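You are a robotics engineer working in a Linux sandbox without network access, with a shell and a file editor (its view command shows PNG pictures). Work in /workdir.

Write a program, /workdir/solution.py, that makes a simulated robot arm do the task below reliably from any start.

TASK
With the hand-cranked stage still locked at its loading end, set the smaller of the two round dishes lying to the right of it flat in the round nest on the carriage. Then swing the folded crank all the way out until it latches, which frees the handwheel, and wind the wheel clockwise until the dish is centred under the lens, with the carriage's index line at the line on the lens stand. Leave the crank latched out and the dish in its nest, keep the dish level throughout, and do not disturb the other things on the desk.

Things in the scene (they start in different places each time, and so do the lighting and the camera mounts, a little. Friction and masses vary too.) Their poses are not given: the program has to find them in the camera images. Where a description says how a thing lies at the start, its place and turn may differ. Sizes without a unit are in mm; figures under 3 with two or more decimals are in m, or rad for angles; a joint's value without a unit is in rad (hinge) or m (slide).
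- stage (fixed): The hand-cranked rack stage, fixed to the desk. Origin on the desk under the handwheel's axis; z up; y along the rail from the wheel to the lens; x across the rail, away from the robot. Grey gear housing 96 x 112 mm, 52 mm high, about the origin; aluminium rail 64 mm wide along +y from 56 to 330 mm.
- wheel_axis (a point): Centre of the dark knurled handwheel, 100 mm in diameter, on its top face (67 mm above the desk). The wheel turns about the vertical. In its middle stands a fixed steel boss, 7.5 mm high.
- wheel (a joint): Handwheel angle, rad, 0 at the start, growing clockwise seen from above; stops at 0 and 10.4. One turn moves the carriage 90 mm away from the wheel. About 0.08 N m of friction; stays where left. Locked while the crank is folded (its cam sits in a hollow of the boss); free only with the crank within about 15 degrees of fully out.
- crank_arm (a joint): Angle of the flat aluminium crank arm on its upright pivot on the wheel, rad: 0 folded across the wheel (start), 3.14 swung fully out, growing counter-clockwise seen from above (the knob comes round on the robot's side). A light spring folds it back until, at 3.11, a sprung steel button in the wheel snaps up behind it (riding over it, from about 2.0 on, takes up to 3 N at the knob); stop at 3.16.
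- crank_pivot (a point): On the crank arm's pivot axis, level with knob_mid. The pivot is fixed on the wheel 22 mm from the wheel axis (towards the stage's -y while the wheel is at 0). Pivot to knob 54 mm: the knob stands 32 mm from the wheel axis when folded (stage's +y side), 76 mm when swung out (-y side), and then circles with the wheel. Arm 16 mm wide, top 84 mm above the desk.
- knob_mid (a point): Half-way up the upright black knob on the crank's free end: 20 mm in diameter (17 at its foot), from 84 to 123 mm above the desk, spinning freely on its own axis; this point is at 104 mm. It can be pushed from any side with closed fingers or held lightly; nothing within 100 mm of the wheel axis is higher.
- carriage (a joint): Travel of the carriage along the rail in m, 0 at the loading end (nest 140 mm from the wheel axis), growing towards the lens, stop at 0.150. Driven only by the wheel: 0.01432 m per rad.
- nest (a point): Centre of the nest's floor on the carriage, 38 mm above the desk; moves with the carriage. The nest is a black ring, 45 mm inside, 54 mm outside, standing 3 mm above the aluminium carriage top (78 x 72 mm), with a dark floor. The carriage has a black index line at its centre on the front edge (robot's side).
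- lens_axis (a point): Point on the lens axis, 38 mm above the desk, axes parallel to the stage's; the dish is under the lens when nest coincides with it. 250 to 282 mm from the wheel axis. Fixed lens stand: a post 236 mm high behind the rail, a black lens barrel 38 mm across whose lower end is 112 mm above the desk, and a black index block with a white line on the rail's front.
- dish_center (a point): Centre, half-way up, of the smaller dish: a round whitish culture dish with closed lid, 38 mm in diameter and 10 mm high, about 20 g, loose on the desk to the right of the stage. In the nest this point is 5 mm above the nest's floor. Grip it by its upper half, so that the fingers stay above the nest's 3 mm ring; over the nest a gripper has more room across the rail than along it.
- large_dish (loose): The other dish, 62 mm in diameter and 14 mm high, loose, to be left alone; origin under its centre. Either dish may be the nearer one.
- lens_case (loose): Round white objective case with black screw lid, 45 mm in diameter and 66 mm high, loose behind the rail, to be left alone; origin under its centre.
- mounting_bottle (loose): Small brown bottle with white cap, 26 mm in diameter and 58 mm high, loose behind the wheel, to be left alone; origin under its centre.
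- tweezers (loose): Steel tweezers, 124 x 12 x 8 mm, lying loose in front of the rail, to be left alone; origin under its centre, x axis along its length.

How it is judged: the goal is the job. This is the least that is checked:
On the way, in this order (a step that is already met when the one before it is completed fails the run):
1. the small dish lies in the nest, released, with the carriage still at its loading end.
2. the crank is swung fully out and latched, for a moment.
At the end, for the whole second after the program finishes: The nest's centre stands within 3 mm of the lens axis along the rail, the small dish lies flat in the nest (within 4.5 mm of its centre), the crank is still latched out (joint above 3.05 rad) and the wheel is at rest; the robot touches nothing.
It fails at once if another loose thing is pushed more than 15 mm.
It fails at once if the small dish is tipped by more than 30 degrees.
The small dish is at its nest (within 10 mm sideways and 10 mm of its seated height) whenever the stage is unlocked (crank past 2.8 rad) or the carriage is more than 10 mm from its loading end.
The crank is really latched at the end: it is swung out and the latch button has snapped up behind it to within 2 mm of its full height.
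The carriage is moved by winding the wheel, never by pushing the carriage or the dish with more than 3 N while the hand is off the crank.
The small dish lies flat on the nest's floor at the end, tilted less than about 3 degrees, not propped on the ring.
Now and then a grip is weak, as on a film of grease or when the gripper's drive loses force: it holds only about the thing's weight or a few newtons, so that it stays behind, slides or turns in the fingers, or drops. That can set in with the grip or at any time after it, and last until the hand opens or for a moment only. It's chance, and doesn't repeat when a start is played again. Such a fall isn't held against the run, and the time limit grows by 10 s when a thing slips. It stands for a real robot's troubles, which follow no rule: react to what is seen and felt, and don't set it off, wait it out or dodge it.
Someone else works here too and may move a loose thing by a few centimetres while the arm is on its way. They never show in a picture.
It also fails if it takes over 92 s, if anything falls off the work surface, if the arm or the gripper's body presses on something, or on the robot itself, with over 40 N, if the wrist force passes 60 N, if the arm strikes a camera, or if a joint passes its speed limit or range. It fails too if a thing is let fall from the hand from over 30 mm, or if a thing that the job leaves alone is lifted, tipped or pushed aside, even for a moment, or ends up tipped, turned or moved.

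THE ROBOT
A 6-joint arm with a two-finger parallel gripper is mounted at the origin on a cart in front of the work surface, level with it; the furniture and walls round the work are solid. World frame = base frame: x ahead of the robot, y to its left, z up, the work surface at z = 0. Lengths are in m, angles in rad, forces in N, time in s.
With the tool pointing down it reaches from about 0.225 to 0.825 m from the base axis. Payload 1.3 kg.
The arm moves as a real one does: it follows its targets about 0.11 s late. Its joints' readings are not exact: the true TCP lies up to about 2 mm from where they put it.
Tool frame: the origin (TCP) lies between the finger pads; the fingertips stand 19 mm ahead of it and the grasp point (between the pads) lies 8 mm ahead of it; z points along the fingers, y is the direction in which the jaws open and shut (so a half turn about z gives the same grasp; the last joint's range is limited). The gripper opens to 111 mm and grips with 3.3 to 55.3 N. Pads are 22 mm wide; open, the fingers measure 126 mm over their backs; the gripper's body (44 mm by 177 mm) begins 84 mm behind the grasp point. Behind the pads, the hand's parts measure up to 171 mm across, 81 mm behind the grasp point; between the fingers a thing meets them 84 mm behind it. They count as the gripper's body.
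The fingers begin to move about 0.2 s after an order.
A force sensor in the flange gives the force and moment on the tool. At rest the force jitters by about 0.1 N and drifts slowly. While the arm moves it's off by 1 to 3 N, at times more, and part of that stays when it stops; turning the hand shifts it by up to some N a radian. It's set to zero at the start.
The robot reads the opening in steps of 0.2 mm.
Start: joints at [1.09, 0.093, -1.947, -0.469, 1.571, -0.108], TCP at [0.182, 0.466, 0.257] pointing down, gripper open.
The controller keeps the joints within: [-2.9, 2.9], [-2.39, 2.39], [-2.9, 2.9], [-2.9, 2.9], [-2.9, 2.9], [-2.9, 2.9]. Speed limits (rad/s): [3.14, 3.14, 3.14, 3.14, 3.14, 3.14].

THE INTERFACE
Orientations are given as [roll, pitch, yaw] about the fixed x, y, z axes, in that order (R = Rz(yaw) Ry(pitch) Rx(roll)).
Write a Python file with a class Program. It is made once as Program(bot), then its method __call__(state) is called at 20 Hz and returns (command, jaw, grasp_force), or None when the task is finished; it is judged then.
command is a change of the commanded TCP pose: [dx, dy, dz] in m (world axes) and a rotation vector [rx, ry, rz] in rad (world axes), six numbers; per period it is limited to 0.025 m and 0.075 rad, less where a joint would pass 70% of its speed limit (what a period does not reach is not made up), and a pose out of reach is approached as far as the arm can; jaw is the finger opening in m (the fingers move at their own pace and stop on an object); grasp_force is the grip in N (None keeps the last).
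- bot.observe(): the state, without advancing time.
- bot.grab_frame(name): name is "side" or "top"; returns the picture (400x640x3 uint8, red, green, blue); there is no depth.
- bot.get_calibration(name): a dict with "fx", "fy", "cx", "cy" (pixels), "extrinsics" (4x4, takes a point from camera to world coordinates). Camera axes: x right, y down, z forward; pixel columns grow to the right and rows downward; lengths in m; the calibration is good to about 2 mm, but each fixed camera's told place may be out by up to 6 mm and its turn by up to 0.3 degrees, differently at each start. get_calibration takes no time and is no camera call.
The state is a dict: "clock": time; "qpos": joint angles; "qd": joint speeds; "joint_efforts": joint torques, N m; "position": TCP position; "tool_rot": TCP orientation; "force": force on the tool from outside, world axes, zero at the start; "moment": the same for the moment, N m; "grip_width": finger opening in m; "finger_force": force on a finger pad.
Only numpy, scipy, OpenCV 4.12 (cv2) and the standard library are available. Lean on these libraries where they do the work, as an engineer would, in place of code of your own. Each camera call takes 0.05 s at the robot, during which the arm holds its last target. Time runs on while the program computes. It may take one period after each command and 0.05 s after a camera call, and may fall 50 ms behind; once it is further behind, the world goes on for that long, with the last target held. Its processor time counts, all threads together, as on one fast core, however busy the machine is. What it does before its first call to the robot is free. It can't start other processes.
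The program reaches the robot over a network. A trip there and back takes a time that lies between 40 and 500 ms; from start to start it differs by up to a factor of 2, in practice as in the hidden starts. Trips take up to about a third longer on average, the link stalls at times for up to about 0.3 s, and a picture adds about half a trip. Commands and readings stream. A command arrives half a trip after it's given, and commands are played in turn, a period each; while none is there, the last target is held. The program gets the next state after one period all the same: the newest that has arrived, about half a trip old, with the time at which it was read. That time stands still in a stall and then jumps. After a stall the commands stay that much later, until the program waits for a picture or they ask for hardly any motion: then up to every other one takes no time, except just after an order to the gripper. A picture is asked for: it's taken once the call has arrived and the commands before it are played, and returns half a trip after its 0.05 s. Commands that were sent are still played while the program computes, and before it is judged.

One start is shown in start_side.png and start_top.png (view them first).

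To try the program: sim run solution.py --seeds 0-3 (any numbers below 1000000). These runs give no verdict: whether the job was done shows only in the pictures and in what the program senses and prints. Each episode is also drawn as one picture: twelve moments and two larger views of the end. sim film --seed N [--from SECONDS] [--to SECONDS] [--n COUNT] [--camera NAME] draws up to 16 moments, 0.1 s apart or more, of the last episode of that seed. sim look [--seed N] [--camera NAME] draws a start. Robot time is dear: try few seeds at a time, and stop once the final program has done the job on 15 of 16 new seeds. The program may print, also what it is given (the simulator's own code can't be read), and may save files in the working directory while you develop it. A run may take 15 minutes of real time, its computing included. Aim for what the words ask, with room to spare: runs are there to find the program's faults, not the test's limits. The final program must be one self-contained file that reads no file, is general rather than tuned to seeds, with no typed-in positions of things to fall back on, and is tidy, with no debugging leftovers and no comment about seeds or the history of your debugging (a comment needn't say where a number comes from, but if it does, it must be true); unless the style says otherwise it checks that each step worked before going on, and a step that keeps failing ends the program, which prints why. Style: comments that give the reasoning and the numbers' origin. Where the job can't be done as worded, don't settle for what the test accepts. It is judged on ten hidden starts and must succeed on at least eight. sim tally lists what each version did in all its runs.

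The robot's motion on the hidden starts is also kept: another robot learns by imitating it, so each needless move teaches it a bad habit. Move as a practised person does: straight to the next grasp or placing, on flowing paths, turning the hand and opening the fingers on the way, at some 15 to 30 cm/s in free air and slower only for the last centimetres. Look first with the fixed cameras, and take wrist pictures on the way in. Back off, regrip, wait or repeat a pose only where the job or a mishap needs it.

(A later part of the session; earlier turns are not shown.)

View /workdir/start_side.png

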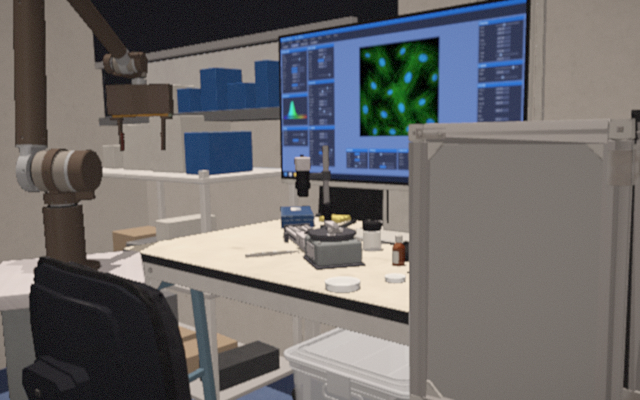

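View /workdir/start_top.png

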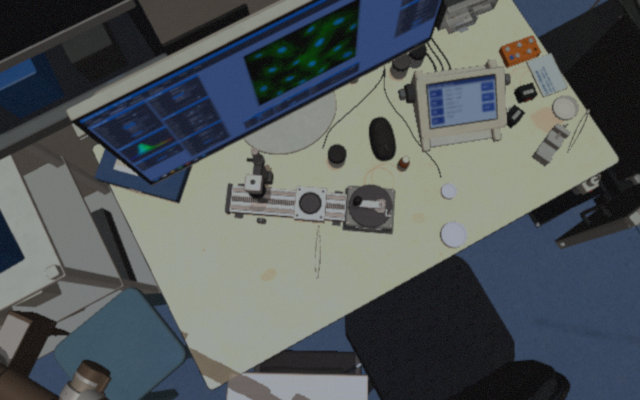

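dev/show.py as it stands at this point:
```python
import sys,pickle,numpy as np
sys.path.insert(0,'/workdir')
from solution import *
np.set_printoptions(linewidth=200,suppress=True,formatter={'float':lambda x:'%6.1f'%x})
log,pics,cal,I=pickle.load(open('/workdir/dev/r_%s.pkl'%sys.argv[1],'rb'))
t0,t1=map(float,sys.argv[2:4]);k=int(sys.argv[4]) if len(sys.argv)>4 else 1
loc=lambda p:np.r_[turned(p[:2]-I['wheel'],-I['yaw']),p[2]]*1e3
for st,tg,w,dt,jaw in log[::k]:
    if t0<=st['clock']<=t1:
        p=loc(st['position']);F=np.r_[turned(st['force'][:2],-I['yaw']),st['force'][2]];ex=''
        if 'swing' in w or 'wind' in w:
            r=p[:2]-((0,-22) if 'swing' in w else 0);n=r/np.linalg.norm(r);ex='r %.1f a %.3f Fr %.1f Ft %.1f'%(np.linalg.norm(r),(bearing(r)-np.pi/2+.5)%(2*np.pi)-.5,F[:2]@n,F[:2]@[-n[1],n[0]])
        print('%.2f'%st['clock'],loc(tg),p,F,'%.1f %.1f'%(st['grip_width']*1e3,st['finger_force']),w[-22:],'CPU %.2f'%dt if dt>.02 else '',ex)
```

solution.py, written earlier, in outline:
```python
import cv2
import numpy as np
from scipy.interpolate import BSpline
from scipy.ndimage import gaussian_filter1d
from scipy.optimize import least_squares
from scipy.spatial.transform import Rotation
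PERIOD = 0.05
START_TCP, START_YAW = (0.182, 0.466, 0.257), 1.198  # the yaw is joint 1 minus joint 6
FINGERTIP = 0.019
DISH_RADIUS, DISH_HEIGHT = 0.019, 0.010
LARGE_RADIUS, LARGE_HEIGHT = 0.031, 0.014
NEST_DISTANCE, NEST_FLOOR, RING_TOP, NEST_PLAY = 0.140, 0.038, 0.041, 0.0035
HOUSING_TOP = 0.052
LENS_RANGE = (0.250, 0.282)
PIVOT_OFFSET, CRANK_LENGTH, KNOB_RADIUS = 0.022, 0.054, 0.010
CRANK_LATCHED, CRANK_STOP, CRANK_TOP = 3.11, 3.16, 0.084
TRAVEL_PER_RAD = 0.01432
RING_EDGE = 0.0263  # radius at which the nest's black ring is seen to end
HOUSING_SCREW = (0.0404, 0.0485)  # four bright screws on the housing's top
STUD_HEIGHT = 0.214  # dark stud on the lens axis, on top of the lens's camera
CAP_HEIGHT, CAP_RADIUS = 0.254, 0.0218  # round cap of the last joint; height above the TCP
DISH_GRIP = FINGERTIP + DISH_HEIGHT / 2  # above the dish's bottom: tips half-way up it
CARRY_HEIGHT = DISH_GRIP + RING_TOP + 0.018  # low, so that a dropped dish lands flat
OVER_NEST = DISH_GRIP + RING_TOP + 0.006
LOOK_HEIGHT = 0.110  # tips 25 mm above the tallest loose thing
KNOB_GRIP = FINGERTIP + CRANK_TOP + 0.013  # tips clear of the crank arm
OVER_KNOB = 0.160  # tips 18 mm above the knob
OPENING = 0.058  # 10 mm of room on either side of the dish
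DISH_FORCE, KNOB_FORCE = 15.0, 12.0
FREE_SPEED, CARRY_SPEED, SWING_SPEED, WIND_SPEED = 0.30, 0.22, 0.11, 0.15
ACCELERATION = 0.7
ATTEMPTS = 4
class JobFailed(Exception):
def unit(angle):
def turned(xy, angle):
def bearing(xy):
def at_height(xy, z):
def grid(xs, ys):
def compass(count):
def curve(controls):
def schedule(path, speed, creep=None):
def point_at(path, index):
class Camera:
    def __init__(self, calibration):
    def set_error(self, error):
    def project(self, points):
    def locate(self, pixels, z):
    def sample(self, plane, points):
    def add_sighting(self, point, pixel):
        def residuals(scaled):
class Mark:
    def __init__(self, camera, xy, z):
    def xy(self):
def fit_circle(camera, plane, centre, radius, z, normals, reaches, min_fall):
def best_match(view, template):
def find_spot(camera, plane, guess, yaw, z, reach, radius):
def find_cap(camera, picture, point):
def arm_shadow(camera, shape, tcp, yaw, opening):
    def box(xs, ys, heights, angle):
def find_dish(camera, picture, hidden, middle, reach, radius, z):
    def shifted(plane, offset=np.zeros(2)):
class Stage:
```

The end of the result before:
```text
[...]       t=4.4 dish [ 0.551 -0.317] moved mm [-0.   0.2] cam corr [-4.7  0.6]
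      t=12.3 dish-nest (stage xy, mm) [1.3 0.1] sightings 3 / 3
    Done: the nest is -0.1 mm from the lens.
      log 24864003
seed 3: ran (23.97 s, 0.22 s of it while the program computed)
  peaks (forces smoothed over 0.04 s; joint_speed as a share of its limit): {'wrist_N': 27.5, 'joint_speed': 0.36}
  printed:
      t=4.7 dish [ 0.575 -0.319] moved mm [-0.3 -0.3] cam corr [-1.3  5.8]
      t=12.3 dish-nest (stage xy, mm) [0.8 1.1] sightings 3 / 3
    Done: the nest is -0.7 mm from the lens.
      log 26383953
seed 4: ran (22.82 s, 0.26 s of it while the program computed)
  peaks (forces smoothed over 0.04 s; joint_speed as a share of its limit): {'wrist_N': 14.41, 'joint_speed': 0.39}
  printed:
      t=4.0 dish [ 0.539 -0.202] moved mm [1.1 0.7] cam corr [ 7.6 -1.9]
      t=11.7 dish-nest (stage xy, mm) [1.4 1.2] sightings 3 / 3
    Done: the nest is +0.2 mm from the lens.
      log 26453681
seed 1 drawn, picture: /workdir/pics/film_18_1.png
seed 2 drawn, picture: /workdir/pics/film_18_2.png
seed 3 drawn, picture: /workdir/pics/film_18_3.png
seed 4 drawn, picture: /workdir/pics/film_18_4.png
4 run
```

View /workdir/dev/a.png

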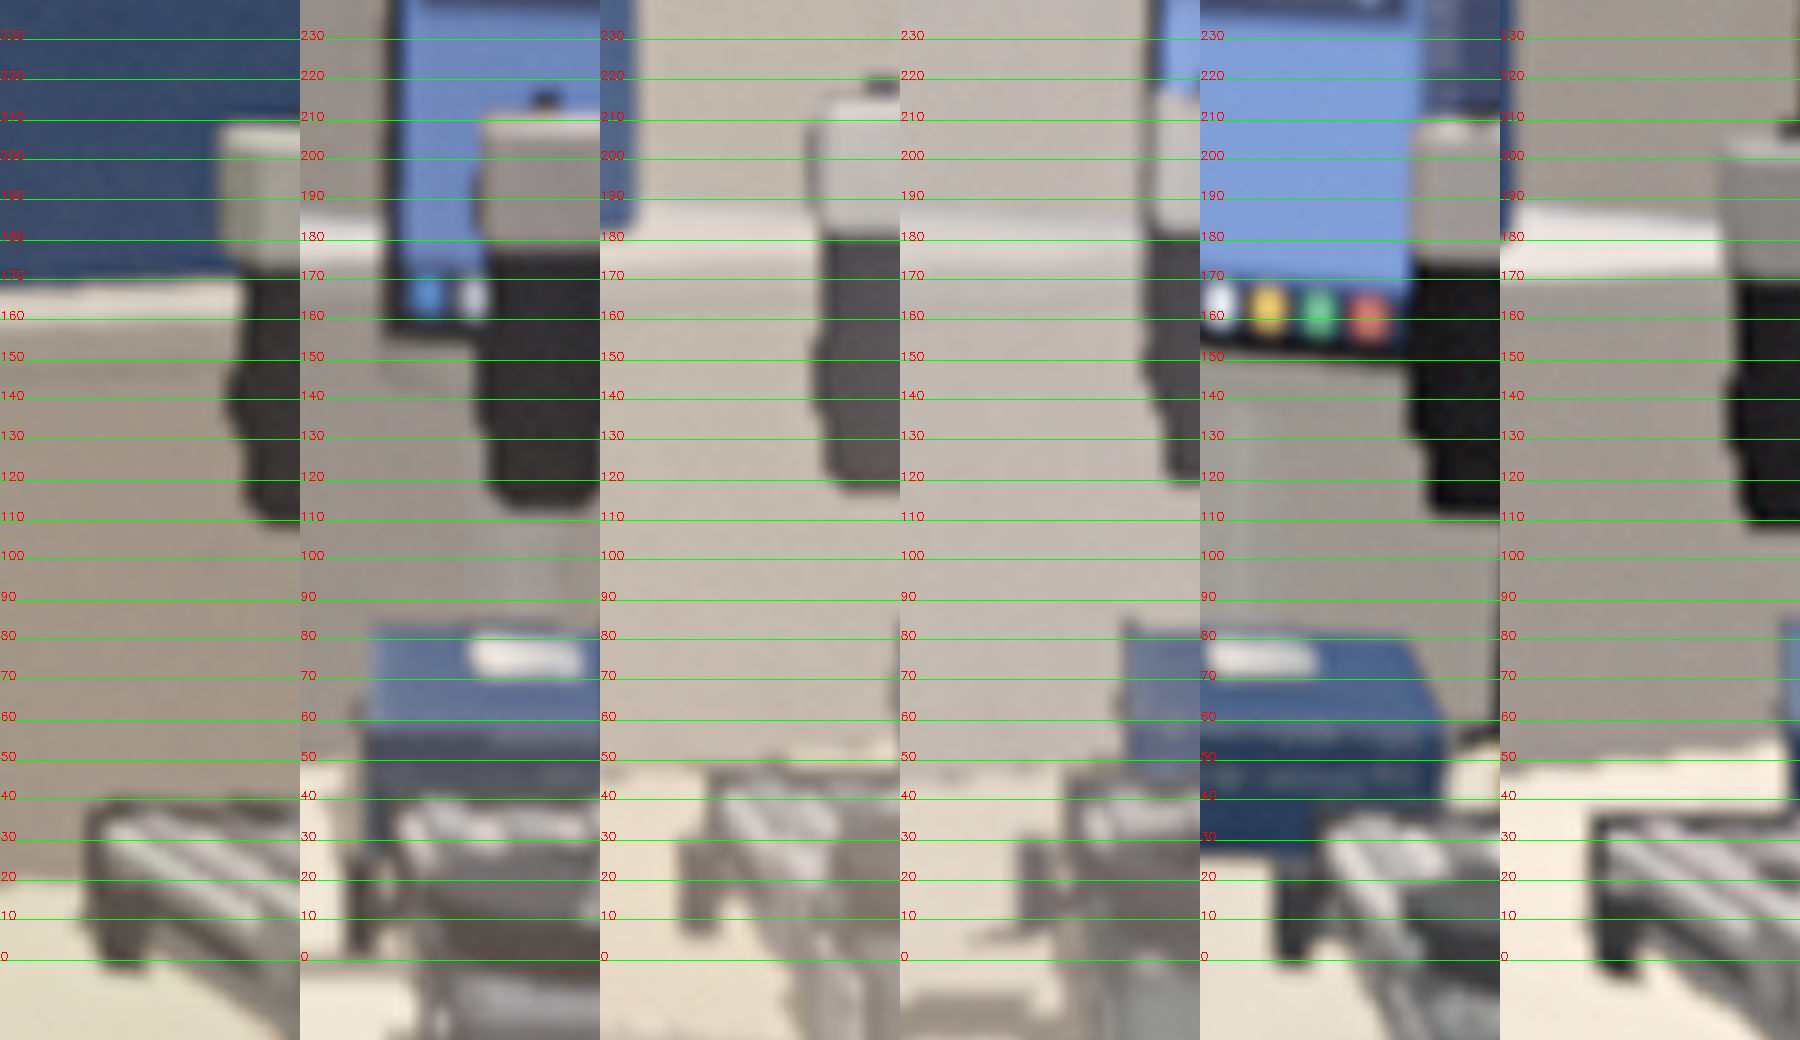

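```bash
cd /workdir; cat > dev/summ.py <<'E'
import sys,pickle,numpy as np
sys.path.insert(0,'/workdir')
from solution import *
np.set_printoptions(linewidth=200,suppress=True,precision=1)
for k in sys.argv[1:]:
    log,pics,cal,I=pickle.load(open('/workdir/dev/r_%s.pkl'%k,'rb'))
    loc=lambda p:np.r_[turned(p[:2]-I['wheel'],-I['yaw']),p[2]]*1e3
    print(k)
    i=max(i for i,l in enumerate(log) if l[2].endswith('transfer_dish/open_to'))
    pre=[l for l in log[i-30:i] if l[0]['position'][2]<.0655 and 'transfer' in l[2]][0]
    print('  ring entry',loc(pre[0]['position']),'release',loc(log[i-1][0]['position']),'target',loc(log[i-1][1]),'Fz rise %.1f'%(max(l[0]['force'][2] for l in log[i-14:i])-log[i-22][0]['force'][2]))
    g=[l for l in log if 'transfer_dish/close_on' in l[2]][-1];print('  grip err',(g[0]['position']-g[1])*1e3,g[0]['grip_width'])
    cam=Camera(cal);print('  cap offs',[(cam.locate(px,p[2])-p[:2])*1e3 for p,px in I['sight']])
    for ph in ('swing','wind'):
        L=[l for l in log if ph in l[2]]
        if not L: continue
        F=np.array([l[0]['force'] for l in L]);j=np.linalg.norm(F,axis=1).argmax();print('  ',ph,'t %.1f-%.1f'%(L[0][0]['clock'],L[-1][0]['clock']),'max',F[j],'at %.2f'%L[j][0]['clock'],'w',min(l[0]['grip_width'] for l in L),max(l[0]['grip_width'] for l in L),'minff %.1f'%min(l[0]['finger_force'] for l in L), 'end',loc(L[-1][0]['position']))
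E
python3 dev/summ.py 26253760 26233715 24864003 26383953 26453681
```

```text
26253760
  ring entry [  1.1 140.1  65.3] release [  0.6 140.   62.7] target [  0.3 140.2  62.2] Fz rise 0.4
  grip err [ 0.3 -0.2  0.6] 0.037168
  cap offs [array([ 2.2, -1.5]), array([ 4.3, -1.2]), array([ 4.4, -1. ]), array([ 4.3, -1.3])]
   swing t 12.9-15.5 max [-6.8  6.2  1.1] at 15.37 w 0.019594 0.019594 minff 12.0 end [  1.3 -76.2 116.3]
   wind t 15.6-21.3 max [-8.9  6.6  6.8] at 18.57 w 0.019594 0.019594 minff 12.0 end [ 21.2  72.7 116.5]
26233715
  ring entry [  1.2 139.   64.9] release [  0.2 139.1  62.8] target [  0.  139.5  62.2] Fz rise 0.6
  grip err [ 0.3 -0.4  0.7] 0.036966
  cap offs [array([-3.8,  6.5]), array([-3.1,  5.6]), array([-3.2,  5.5]), array([-2.8,  4.8])]
   swing t 12.2-14.5 max [ 5.9  5.  -9.5] at 13.26 w 0.019594 0.019594 minff 12.0 end [  0.9 -76.5 116.3]
   wind t 14.6-19.4 max [-13.8   2.    8. ] at 19.11 w 0.019594 0.019594 minff 12.0 end [-58.2  49.1 116.3]
24864003
  ring entry [  1.2 141.5  65.5] release [  0.4 141.4  62.9] target [  0.2 141.4  62.3] Fz rise 0.3
  grip err [1.4 1.4 0.8] 0.036966
  cap offs [array([ 4.2, -0.7]), array([5.5, 0.1]), array([ 5.3, -0.2]), array([ 5.6, -0.5])]
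   swing t 12.9-15.3 max [  4.6  -0.6 -10.6] at 14.01 w 0.019594 0.019594 minff 12.0 end [  1.8 -76.1 116.4]
   wind t 15.3-20.5 max [-7.8  6.5  5.8] at 18.31 w 0.019594 0.019594 minff 12.0 end [-21.2  72.8 116.7]
26383953
  ring entry [  2.  138.1  65.4] release [  0.7 138.3  63. ] target [  0.1 138.4  62.2] Fz rise 0.1
  grip err [-0.5 -1.7  0.7] 0.036966
  cap offs [array([ 1.2, -5.2]), array([ 1.1, -4.1]), array([ 1.5, -4.6]), array([ 1.9, -4.9])]
   swing t 12.9-15.6 max [-4.9  3.3  8.1] at 13.88 w 0.019594 0.019594 minff 12.0 end [  1.6 -77.1 116.6]
   wind t 15.6-20.5 max [-19.7   2.8  21. ] at 17.13 w 0.019594 0.019594 minff 12.0 end [-59.4  46.8 116.2]
26453681
  ring entry [  1.  139.5  65. ] release [  0.4 139.6  62.8] target [  0.2 139.9  62.2] Fz rise 0.7
  grip err [0.5 0.  0.7] 0.036966
  cap offs [array([-6.7,  1.7]), array([-4.,  0.]), array([-4.2,  0.8]), array([-3.4,  1.4])]
   swing t 12.3-14.6 max [ 6.4  0.6 -9.5] at 13.43 w 0.019594 0.019594 minff 12.0 end [  0.8 -76.7 116.4]
   wind t 14.6-19.4 max [-10.5  -3.3   8.8] at 15.88 w 0.019594 0.019594 minff 12.0 end [-68.6  33.7 116.5]
```

```bash
cd /workdir; python3 dev/show.py 26383953 14.3 18.2; python3 dev/show.py 26383953 5.0 6.5;  python3 dev/show.py 26383953 9.0 11
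```

```text
14.32 [ -23.4  -70.7  116.0] [ -44.1  -54.0  116.9] [  -2.9    1.7    4.2] 19.6 12.0 swing_out/lead_knob  r 54.5 a 2.198 Fr 1.3 Ft -3.1
14.38 [ -18.4  -72.8  116.0] [ -40.2  -58.8  117.0] [  -0.7    0.4    1.8] 19.6 12.0 swing_out/lead_knob  r 54.6 a 2.312 Fr 0.2 Ft -0.7
14.43 [ -13.3  -74.4  116.0] [ -35.5  -63.6  117.0] [  -1.0    1.6    2.1] 19.6 12.0 swing_out/lead_knob  r 54.7 a 2.436 Fr -0.6 Ft -1.8
14.48 [  -8.9  -75.3  116.0] [ -31.0  -67.1  117.0] [  -1.0    1.2    1.7] 19.6 12.0 swing_out/lead_knob  r 54.7 a 2.540 Fr -0.4 Ft -1.5
14.53 [  -5.9  -75.7  116.0] [ -27.2  -69.5  117.0] [  -1.2    1.4    2.3] 19.6 12.0 swing_out/lead_knob  r 54.8 a 2.623 Fr -0.6 Ft -1.8
14.58 [  -4.1  -75.9  116.0] [ -21.5  -72.5  117.0] [  -1.1    0.6    2.9] 19.6 12.0 swing_out/lead_knob  r 54.9 a 2.740 Fr -0.1 Ft -1.2
14.63 [  -2.8  -75.9  116.0] [ -16.5  -74.4  117.0] [  -1.4    0.7    2.6] 19.6 12.0 swing_out/lead_knob  r 54.9 a 2.836 Fr -0.3 Ft -1.5
14.68 [  -1.6  -76.0  116.0] [ -12.6  -75.4  117.0] [  -1.1    0.2    2.3] 19.6 12.0 swing_out/lead_knob  r 54.9 a 2.909 Fr 0.1 Ft -1.1
14.72 [  -0.4  -76.0  116.0] [  -8.8  -76.2  117.0] [  -1.4    0.6    3.0] 19.6 12.0 swing_out/lead_knob  r 54.9 a 2.981 Fr -0.4 Ft -1.5
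14.78 [   0.5  -76.0  116.0] [  -6.1  -76.7  117.0] [  -1.1    1.0    3.2] 19.6 12.0 swing_out/lead_knob  r 55.0 a 3.030 Fr -0.9 Ft -1.2
14.82 [   0.9  -76.0  116.0] [  -4.1  -76.8  117.0] [  -1.3    0.9    3.3] 19.6 12.0 swing_out/lead_knob  r 54.9 a 3.067 Fr -0.8 Ft -1.3
14.88 [   1.0  -76.0  116.0] [  -2.5  -76.9  116.9] [  -2.3    1.3    4.1] 19.6 12.0 swing_out/lead_knob  r 55.0 a 3.096 Fr -1.2 Ft -2.4
14.93 [   1.3  -76.0  116.0] [  -1.2  -77.0  116.9] [  -1.6    0.8    3.6] 19.6 12.0 swing_out  r 55.0 a 3.120 Fr -0.7 Ft -1.6
14.93 [   1.6  -76.0  116.0] [  -1.2  -77.0  116.9] [  -1.6    0.8    3.6] 19.6 12.0 swing_out  r 55.0 a 3.120 Fr -0.7 Ft -1.6
14.93 [   1.9  -76.0  116.0] [  -1.2  -77.0  116.9] [  -1.6    0.8    3.6] 19.6 12.0 swing_out  r 55.0 a 3.120 Fr -0.7 Ft -1.6
14.93 [   2.2  -76.0  116.0] [  -1.2  -77.0  116.9] [  -1.6    0.8    3.6] 19.6 12.0 swing_out  r 55.0 a 3.120 Fr -0.7 Ft -1.6
14.93 [   2.5  -76.0  116.0] [  -1.2  -77.0  116.9] [  -1.6    0.8    3.6] 19.6 12.0 swing_out  r 55.0 a 3.120 Fr -0.7 Ft -1.6
15.18 [   2.8  -76.0  116.0] [   1.1  -77.0  116.9] [  -1.5    0.3    3.7] 19.6 12.0 swing_out  r 55.0 a 3.162 Fr -0.3 Ft -1.5
15.23 [   3.1  -76.0  116.0] [   1.2  -77.0  116.9] [  -1.7    0.1    3.5] 19.6 12.0 swing_out  r 55.0 a 3.163 Fr -0.1 Ft -1.7
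15.28 [   3.4  -76.0  116.0] [   1.2  -77.0  116.9] [  -2.0    0.3    4.1] 19.6 12.0 swing_out  r 55.0 a 3.164 Fr -0.3 Ft -2.0
15.32 [   3.7  -76.0  116.0] [   1.2  -77.0  116.8] [  -2.4    0.7    4.4] 19.6 12.0 swing_out  r 55.0 a 3.164 Fr -0.8 Ft -2.4
15.38 [   4.0  -76.0  116.0] [   1.3  -77.0  116.8] [  -2.9    1.2    5.4] 19.6 12.0 swing_out  r 55.0 a 3.166 Fr -1.2 Ft -2.8
15.43 [   4.3  -76.0  116.0] [   1.4  -77.0  116.8] [  -3.7    1.4    6.0] 19.6 12.0 swing_out  r 55.0 a 3.167 Fr -1.5 Ft -3.6
15.48 [   4.6  -76.0  116.0] [   1.5  -77.1  116.7] [  -4.3    1.8    6.4] 19.6 12.0 swing_out  r 55.1 a 3.168 Fr -2.0 Ft -4.2
15.53 [   4.9  -76.0  116.0] [   1.5  -77.1  116.7] [  -4.8    2.0    6.9] 19.6 12.0 swing_out  r 55.1 a 3.169 Fr -2.1 Ft -4.8
15.58 [   5.2  -76.0  116.0] [   1.6  -77.1  116.6] [  -5.5    2.7    7.5] 19.6 12.0 swing_out  r 55.1 a 3.170 Fr -2.9 Ft -5.5
15.62 [   3.6  -76.0  116.0] [   1.6  -77.1  116.6] [  -5.8    2.8    8.2] 19.6 12.0 wind  r 77.1 a 3.163 Fr -3.0 Ft -5.7
15.68 [   1.4  -76.0  116.0] [   1.7  -77.2  116.6] [  -6.3    3.3    8.7] 19.6 12.0 wind  r 77.2 a 3.164 Fr -3.4 Ft -6.3
15.73 [  -2.1  -75.8  116.0] [   1.8  -77.2  116.5] [  -6.9    3.5    9.2] 19.6 12.0 wind  r 77.2 a 3.164 Fr -3.6 Ft -6.8
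15.78 [  -7.1  -75.4  116.0] [   1.8  -77.2  116.5] [  -7.4    3.9    9.8] 19.6 12.0 wind  r 77.2 a 3.165 Fr -4.1 Ft -7.3
15.82 [ -13.6  -74.3  116.0] [   1.9  -77.2  116.4] [  -8.0    4.0   10.3] 19.6 12.0 wind  r 77.3 a 3.166 Fr -4.2 Ft -7.9
15.88 [ -21.0  -72.5  116.0] [   1.9  -77.3  116.4] [  -8.8    4.6   10.9] 19.6 12.0 wind  r 77.3 a 3.166 Fr -4.8 Ft -8.7
15.92 [ -28.3  -69.9  116.0] [   2.0  -77.3  116.4] [  -9.2    4.7   11.2] 19.6 12.0 wind  r 77.3 a 3.167 Fr -4.9 Ft -9.1
15.97 [ -35.4  -66.7  116.0] [   2.0  -77.3  116.4] [  -9.3    4.6   11.1] 19.6 12.0 wind  r 77.3 a 3.167 Fr -4.8 Ft -9.1
16.03 [ -42.0  -62.7  116.0] [   2.0  -77.3  116.4] [  -9.1    4.5   11.1] 19.6 12.0 wind  r 77.3 a 3.167 Fr -4.7 Ft -8.9
16.07 [ -48.1  -58.2  116.0] [   1.7  -77.2  116.4] [  -6.4    3.2   10.2] 19.6 12.0 wind  r 77.2 a 3.164 Fr -3.4 Ft -6.3
16.13 [ -53.8  -53.1  116.0] [   0.5  -76.9  116.8] [   0.8   -0.7    5.3] 19.6 12.0 wind  r 76.9 a 3.148 Fr 0.7 Ft 0.8
16.18 [ -58.9  -47.5  116.0] [  -4.0  -76.7  116.9] [   2.1   -1.8    4.8] 19.6 12.0 wind  r 76.8 a 3.090 Fr 1.7 Ft 2.2
16.23 [ -63.3  -41.4  116.0] [ -10.1  -76.2  116.8] [   2.1   -1.6    7.0] 19.6 12.0 wind  r 76.9 a 3.010 Fr 1.3 Ft 2.3
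16.28 [ -67.2  -34.9  116.0] [ -17.2  -74.9  116.7] [   1.3   -1.2    6.6] 19.6 12.0 wind  r 76.9 a 2.916 Fr 0.9 Ft 1.5
16.32 [ -70.4  -28.1  116.0] [ -23.2  -73.3  116.8] [   1.2   -1.0    5.1] 19.6 12.0 wind  r 76.9 a 2.835 Fr 0.6 Ft 1.4
16.38 [ -72.8  -21.0  116.0] [ -30.4  -70.8  116.6] [   0.6   -0.4    6.4] 19.6 12.0 wind  r 77.0 a 2.735 Fr 0.2 Ft 0.8
16.43 [ -74.6  -13.7  116.0] [ -37.2  -67.2  116.7] [  -0.7   -1.0    5.4] 19.6 12.0 wind  r 76.8 a 2.636 Fr 1.2 Ft -0.1
16.48 [ -75.6   -6.3  116.0] [ -43.6  -63.2  116.7] [   0.5   -0.8    5.0] 19.6 12.0 wind  r 76.8 a 2.537 Fr 0.4 Ft 0.8
16.52 [ -75.9    1.2  116.0] [ -48.6  -59.5  116.7] [   0.4   -0.7    4.9] 19.6 12.0 wind  r 76.8 a 2.457 Fr 0.3 Ft 0.7
16.58 [ -75.4    8.7  116.0] [ -55.7  -52.8  116.7] [   0.2   -0.2    5.2] 19.6 12.0 wind  r 76.7 a 2.329 Fr -0.0 Ft 0.3
16.62 [ -74.2   16.1  116.0] [ -59.7  -48.1  116.6] [   0.1   -0.7    5.4] 19.6 12.0 wind  r 76.7 a 2.250 Fr 0.3 Ft 0.6
16.68 [ -72.3   23.3  116.0] [ -63.8  -42.3  116.7] [   0.3   -1.3    5.1] 19.6 12.0 wind  r 76.6 a 2.156 Fr 0.4 Ft 1.3
16.73 [ -69.6   30.3  116.0] [ -67.4  -36.2  116.7] [   0.5   -1.5    5.1] 19.6 12.0 wind  r 76.5 a 2.064 Fr 0.2 Ft 1.6
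16.77 [ -66.3   37.1  116.0] [ -70.3  -30.0  116.7] [   0.8   -1.5    4.1] 19.6 12.0 wind  r 76.4 a 1.974 Fr -0.1 Ft 1.7
16.82 [ -62.3   43.4  116.0] [ -72.2  -24.6  116.7] [   0.2   -1.6    4.6] 19.6 12.0 wind  r 76.3 a 1.899 Fr 0.3 Ft 1.5
16.88 [ -57.7   49.3  116.0] [ -74.3  -16.4  116.6] [  -2.0   -0.7    5.4] 19.6 12.0 wind  r 76.1 a 1.789 Fr 2.1 Ft 0.2
16.93 [ -52.6   54.8  116.0] [ -75.4   -9.7  116.6] [  -4.3   -0.5    8.1] 19.6 12.0 wind  r 76.0 a 1.699 Fr 4.4 Ft -0.1
16.97 [ -46.9   59.7  116.0] [ -75.8   -4.1  116.5] [  -6.3   -1.3   10.0] 19.6 12.0 wind  r 75.9 a 1.625 Fr 6.3 Ft 0.9
17.02 [ -40.8   64.1  116.0] [ -75.7    3.8  116.3] [  -9.9   -1.1   13.1] 19.6 12.0 wind  r 75.8 a 1.520 Fr 9.9 Ft 1.6
17.08 [ -34.3   67.8  116.0] [ -74.7   12.0  116.0] [ -14.8    1.5   18.1] 19.6 12.0 wind  r 75.6 a 1.412 Fr 14.8 Ft 0.9
17.13 [ -27.5   70.8  116.0] [ -72.9   19.6  115.7] [ -19.6    3.5   21.0] 19.6 12.0 wind  r 75.5 a 1.308 Fr 19.9 Ft 1.8
17.18 [ -20.4   73.2  116.0] [ -70.4   27.2  115.6] [ -17.5    5.6   19.6] 19.6 12.0 wind  r 75.5 a 1.202 Fr 18.3 Ft 1.1
17.22 [ -13.0   74.8  116.0] [ -66.8   35.3  115.9] [  -9.9    3.4   13.5] 19.6 12.0 wind  r 75.6 a 1.085 Fr 10.3 Ft 1.6
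17.27 [  -5.6   75.8  116.0] [ -60.4   45.4  116.1] [  -4.0   -0.1    4.8] 19.6 12.0 wind  r 75.6 a 0.926 Fr 3.1 Ft 2.5
17.33 [   1.9   75.9  116.0] [ -53.6   53.0  116.1] [  -3.2    0.7    4.9] 19.6 12.0 wind  r 75.4 a 0.791 Fr 2.8 Ft 1.7
17.38 [   9.4   75.4  116.0] [ -48.4   57.8  116.1] [  -4.8    0.9    6.1] 19.6 12.0 wind  r 75.3 a 0.697 Fr 3.8 Ft 3.1
17.43 [  16.7   74.1  116.0] [ -42.9   61.9  116.2] [  -3.3    1.1    4.5] 19.6 12.0 wind  r 75.3 a 0.606 Fr 2.7 Ft 2.1
17.48 [  24.0   72.1  116.0] [ -36.4   65.8  116.2] [  -3.3    0.9    4.9] 19.6 12.0 wind  r 75.1 a 0.505 Fr 2.4 Ft 2.5
17.53 [  31.0   69.4  116.0] [ -28.2   69.5  116.2] [  -2.8    0.7    4.1] 19.6 12.0 wind  r 75.0 a 0.386 Fr 1.7 Ft 2.3
17.58 [  37.6   66.0  116.0] [ -21.1   72.0  116.2] [  -2.7    1.2    4.6] 19.6 12.0 wind  r 75.0 a 0.285 Fr 1.9 Ft 2.3
17.62 [  44.0   62.0  116.0] [ -14.9   73.4  116.2] [  -3.0    0.9    4.3] 19.6 12.0 wind  r 74.9 a 0.201 Fr 1.5 Ft 2.7
17.68 [  49.9   57.3  116.0] [  -6.2   74.6  116.3] [  -1.4    1.0    5.0] 19.6 12.0 wind  r 74.8 a 0.083 Fr 1.1 Ft 1.3
17.73 [  55.3   52.1  116.0] [   0.0   74.8  116.3] [  -0.8    0.9    4.9] 19.6 12.0 wind  r 74.8 a -0.000 Fr 0.9 Ft 0.8
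17.78 [  60.1   46.4  116.0] [   8.8   74.3  116.3] [  -1.8    1.7    4.2] 19.6 12.0 wind  r 74.8 a -0.117 Fr 1.5 Ft 2.0
17.83 [  64.4   40.3  116.0] [  16.2   73.1  116.4] [  -2.5    2.1    4.6] 19.6 12.0 wind  r 74.8 a -0.218 Fr 1.5 Ft 2.9
17.88 [  68.1   33.7  116.0] [  22.2   71.4  116.4] [  -2.3    1.5    4.3] 19.6 12.0 wind  r 74.8 a -0.301 Fr 0.8 Ft 2.7
17.93 [  71.1   26.9  116.0] [  29.2   68.9  116.4] [  -1.7    1.1    4.5] 19.6 12.0 wind  r 74.9 a -0.400 Fr 0.3 Ft 2.0
17.97 [  73.4   19.7  116.0] [  34.7   66.4  116.4] [  -2.0    0.4    4.7] 19.6 12.0 wind  r 74.9 a -0.481 Fr -0.6 Ft 1.9
18.02 [  75.0   12.4  116.0] [  42.1   62.1  116.4] [  -2.5   -0.3    5.1] 19.6 12.0 wind  r 75.0 a 5.687 Fr -1.7 Ft 1.9
18.07 [  75.8    5.0  116.0] [  48.1   57.7  116.4] [  -2.7    0.7    4.7] 19.6 12.0 wind  r 75.1 a 5.589 Fr -1.1 Ft 2.5
18.13 [  76.0   -2.5  116.0] [  54.4   52.0  116.4] [  -2.7   -0.5    5.8] 19.6 12.0 wind  r 75.2 a 5.475 Fr -2.3 Ft 1.5
18.18 [  75.3  -10.0  116.0] [  59.2   46.5  116.4] [  -2.0   -0.4    5.1] 19.6 12.0 wind  r 75.3 a 5.378 Fr -1.8 Ft 0.9
5.04 [  60.2 -184.3   73.1] [  40.6 -202.1  101.1] [  -1.0   -0.2   -0.6] 58.0 0.0 transfer_dish/move  
5.08 [  63.1 -181.8   65.5] [  44.4 -198.9   97.0] [  -0.8   -0.9   -0.0] 58.0 0.0 transfer_dish/move  
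5.14 [  64.4 -180.7   58.5] [  50.3 -193.7   89.5] [  -0.9   -0.0   -0.0] 58.0 0.0 transfer_dish/move  
5.19 [  64.4 -180.6   51.7] [  55.4 -188.8   81.8] [  -0.9    0.3    0.3] 58.0 0.0 transfer_dish/move  
5.23 [  64.4 -180.6   45.1] [  59.2 -184.5   75.0] [  -1.1   -1.3   -0.4] 58.0 0.0 transfer_dish/move  
5.29 [  64.4 -180.6   39.5] [  64.2 -178.5   65.8] [  -0.4   -0.0   -1.7] 58.0 0.0 transfer_dish/move  
5.33 [  64.4 -180.6   35.7] [  67.7 -174.3   60.0] [  -0.3    0.8   -1.0] 58.0 0.0 transfer_dish/move  
5.40 [  64.4 -180.6   33.1] [  69.9 -174.0   52.3] [  -0.5    0.9   -0.2] 58.0 0.0 transfer_dish/move  
5.45 [  64.4 -180.6   31.0] [  68.8 -177.9   46.9] [  -0.1   -0.1   -0.2] 58.0 0.0 transfer_dish/move  
5.50 [  64.4 -180.6   29.0] [  66.6 -182.1   42.1] [  -0.9   -0.1   -1.6] 58.0 0.0 transfer_dish/move  
5.54 [  64.4 -180.6   27.0] [  65.5 -184.1   39.0] [  -0.4    0.0   -1.7] 58.0 0.0 transfer_dish/move  
5.59 [  64.4 -180.6   25.3] [  65.1 -184.5   35.9] [  -0.8   -0.0   -1.0] 58.0 0.0 transfer_dish/move  
5.65 [  64.4 -180.6   24.3] [  65.9 -182.6   33.0] [  -0.5    0.3   -0.4] 58.0 0.0 transfer_dish/move  
5.69 [  64.4 -180.6   24.0] [  66.4 -181.2   31.1] [  -1.0    0.3   -0.4] 58.0 0.0 transfer_dish/move  
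5.74 [  64.4 -180.6   24.0] [  67.0 -179.7   29.0] [  -0.9    0.5   -0.3] 58.0 0.0 transfer_dish/move  
5.80 [  64.4 -180.6   24.0] [  67.3 -178.1   26.7] [  -0.8    0.1   -1.1] 58.0 0.0 transfer_dish/hold  
5.85 [  64.4 -180.6   24.0] [  67.5 -177.2   25.5] [  -1.0    0.2   -1.1] 58.0 0.0 transfer_dish/hold  
5.90 [  64.4 -180.6   24.0] [  67.7 -176.7   25.1] [  -1.2    0.4   -1.0] 58.0 0.0 transfer_dish/close_on  
5.95 [  64.4 -180.6   24.0] [  68.0 -176.4   25.1] [  -0.2    0.9   -0.8] 58.0 0.0 transfer_dish/close_on  
5.99 [  64.4 -180.6   24.0] [  67.1 -177.8   25.1] [  -1.3    0.5   -0.7] 58.0 0.0 transfer_dish/close_on  
6.05 [  64.4 -180.6   24.0] [  65.9 -179.5   25.0] [  -1.1    0.2   -0.4] 58.0 0.0 transfer_dish/close_on  
6.09 [  64.4 -180.6   24.0] [  65.2 -180.4   24.9] [  -0.9    0.4   -0.7] 58.0 0.0 transfer_dish/close_on  
6.14 [  64.4 -180.6   24.0] [  64.7 -181.2   24.8] [  -0.9    0.2   -0.9] 58.0 0.0 transfer_dish/close_on  
6.19 [  64.4 -180.6   24.0] [  64.3 -181.7   24.8] [  -0.6    0.4   -0.5] 55.3 0.0 transfer_dish/close_on  
6.24 [  64.4 -180.6   24.0] [  64.0 -182.1   24.7] [  -1.1    0.3   -0.4] 49.3 0.0 transfer_dish/close_on  
6.30 [  64.4 -180.6   24.0] [  63.8 -182.3   24.7] [  -0.8    0.1   -0.5] 40.8 0.0 transfer_dish/close_on  
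6.35 [  64.4 -180.6   24.0] [  63.9 -182.3   24.7] [  -0.7    0.6   -0.7] 37.0 15.0 transfer_dish/close_on  
6.40 [  64.4 -180.6   24.3] [  63.8 -182.3   24.7] [  -0.6    0.4   -0.5] 37.0 15.0 transfer_dish/move  
6.44 [  64.4 -180.6   25.4] [  63.8 -182.3   24.6] [  -0.6    0.5   -0.5] 37.0 15.0 transfer_dish/move  
6.50 [  64.3 -180.6   28.0] [  63.9 -182.3   24.7] [  -0.7    0.6   -0.5] 37.0 15.0 transfer_dish/move  
9.00 [   0.1  138.8   71.1] [ -15.5  133.4   81.8] [   0.5    0.1   -1.0] 37.0 15.0 transfer_dish/move  
9.04 [   0.1  138.8   71.0] [ -10.5  135.1   80.3] [   0.0    1.5   -1.0] 37.0 15.0 transfer_dish/move  
9.09 [   0.1  138.8   71.0] [  -6.2  136.2   78.0] [   0.1    0.3   -0.8] 37.0 15.0 nsfer_dish/look/settle  
9.14 [   0.1  138.8   71.0] [  -4.1  137.5   75.2] [   0.1    0.0   -1.1] 37.0 15.0 nsfer_dish/look/settle  
9.20 [   0.1  138.8   71.0] [  -3.4  137.9   72.5] [  -0.8    0.1   -1.6] 37.0 15.0 nsfer_dish/look/settle  
9.23 [   0.1  138.8   71.0] [  -3.0  138.0   71.8] [  -0.9    0.1   -1.4] 37.0 15.0 nsfer_dish/look/settle  
9.29 [   0.1  138.8   71.0] [  -1.8  138.1   71.7] [  -1.0    0.0   -0.8] 37.0 15.0 nsfer_dish/look/settle  
9.35 [   0.1  138.7   70.8] [  -1.1  138.1   71.7] [  -1.2    0.2   -1.0] 37.0 15.0 transfer_dish/move  
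9.57 [   0.1  138.6   70.2] [  -0.3  138.5   71.5] [  -0.8   -0.0   -0.8] 37.0 15.0 transfer_dish/move  
9.61 [   0.1  138.6   69.3] [  -0.2  138.5   71.5] [  -1.1    0.0   -0.9] 37.0 15.0 transfer_dish/move  
9.66 [   0.1  138.5   68.3] [  -0.1  138.5   71.4] [  -0.9    0.2   -0.9] 37.0 15.0 transfer_dish/move  
9.71 [   0.1  138.5   67.4] [   0.1  138.4   71.1] [  -1.1   -0.0   -0.7] 37.0 15.0 transfer_dish/move  
9.77 [   0.1  138.5   66.8] [   0.3  138.4   70.5] [  -0.7    0.2   -0.5] 37.0 15.0 transfer_dish/move  
9.81 [   0.1  138.5   66.3] [   0.5  138.4   69.8] [  -0.8    0.1   -1.0] 37.0 15.0 transfer_dish/move  
9.87 [   0.1  138.5   65.8] [   0.7  138.3   68.9] [  -0.9    0.3   -1.0] 37.0 15.0 transfer_dish/move  
9.92 [   0.1  138.5   65.3] [   0.9  138.3   68.3] [  -0.8    0.1   -0.8] 37.0 15.0 transfer_dish/move  
9.96 [   0.1  138.5   64.8] [   1.1  138.2   67.8] [  -0.9    0.0   -0.9] 37.0 15.0 transfer_dish/move  
10.02 [   0.1  138.5   64.3] [   1.3  138.2   67.3] [  -0.7    0.5   -0.9] 37.0 15.0 transfer_dish/move  
10.07 [   0.1  138.4   63.8] [   1.5  138.2   66.9] [  -0.6    0.5   -1.0] 37.0 15.0 transfer_dish/move  
10.11 [   0.1  138.4   63.3] [   1.6  138.1   66.6] [  -0.8    0.4   -1.1] 37.0 15.0 transfer_dish/move  
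10.17 [   0.1  138.4   62.8] [   1.8  138.1   66.2] [  -0.6    0.2   -0.8] 37.0 15.0 transfer_dish/move  
10.22 [   0.1  138.4   62.4] [   1.9  138.1   65.8] [  -0.8   -0.0   -0.9] 37.0 15.0 transfer_dish/move  
10.26 [   0.1  138.4   62.2] [   2.0  138.1   65.4] [  -0.7   -0.4   -0.7] 37.0 15.0 transfer_dish/move  
10.31 [   0.1  138.4   62.2] [   2.2  138.1   65.0] [  -1.0   -0.3   -0.9] 37.0 15.0 transfer_dish/move  
10.36 [   0.1  138.4   62.2] [   2.1  138.1   64.6] [  -0.8   -0.3   -0.8] 37.0 15.0 transfer_dish/open_to  
10.41 [   0.1  138.4   62.2] [   1.6  138.2   63.8] [  -0.8    0.2   -1.4] 37.0 15.0 transfer_dish/open_to  
10.46 [   0.1  138.4   62.2] [   1.2  138.2   63.3] [  -1.4    0.1   -1.0] 37.0 15.0 transfer_dish/open_to  
10.51 [   0.1  138.4   62.2] [   1.0  138.2   63.2] [  -1.0    0.1   -0.8] 37.0 15.0 transfer_dish/open_to  
10.56 [   0.1  138.4   62.2] [   0.9  138.3   63.1] [  -0.9    0.5   -0.9] 37.0 15.0 transfer_dish/open_to  
10.61 [   0.1  138.4   62.2] [   0.7  138.3   63.0] [  -0.7    0.2   -1.0] 37.0 15.0 transfer_dish/open_to  
10.66 [   0.1  138.4   62.2] [   0.6  138.3   62.9] [  -0.9    0.1   -0.7] 39.6 0.0 transfer_dish/open_to  
10.72 [   0.1  138.4   62.4] [   0.7  138.3   63.0] [  -0.7   -0.0   -0.9] 46.9 0.0 move  
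10.77 [   0.1  138.4   63.5] [   0.5  138.3   62.9] [  -0.8    0.1   -0.8] 53.5 0.0 move  
10.82 [   0.1  138.3   66.1] [   0.5  138.3   62.9] [  -0.6    0.2   -0.6] 56.4 0.0 move  
10.86 [   0.1  137.8   70.5] [   0.5  138.3   62.8] [  -0.7    0.1   -0.8] 57.4 0.0 move  
10.92 [   0.1  136.3   76.4] [   0.5  138.3   62.9] [  -0.9    0.0   -0.7] 57.8 0.0 move  
10.96 [   0.1  133.3   83.3] [   0.1  138.3   62.7] [  -0.3    0.2   -0.5] 58.0 0.0 move
```

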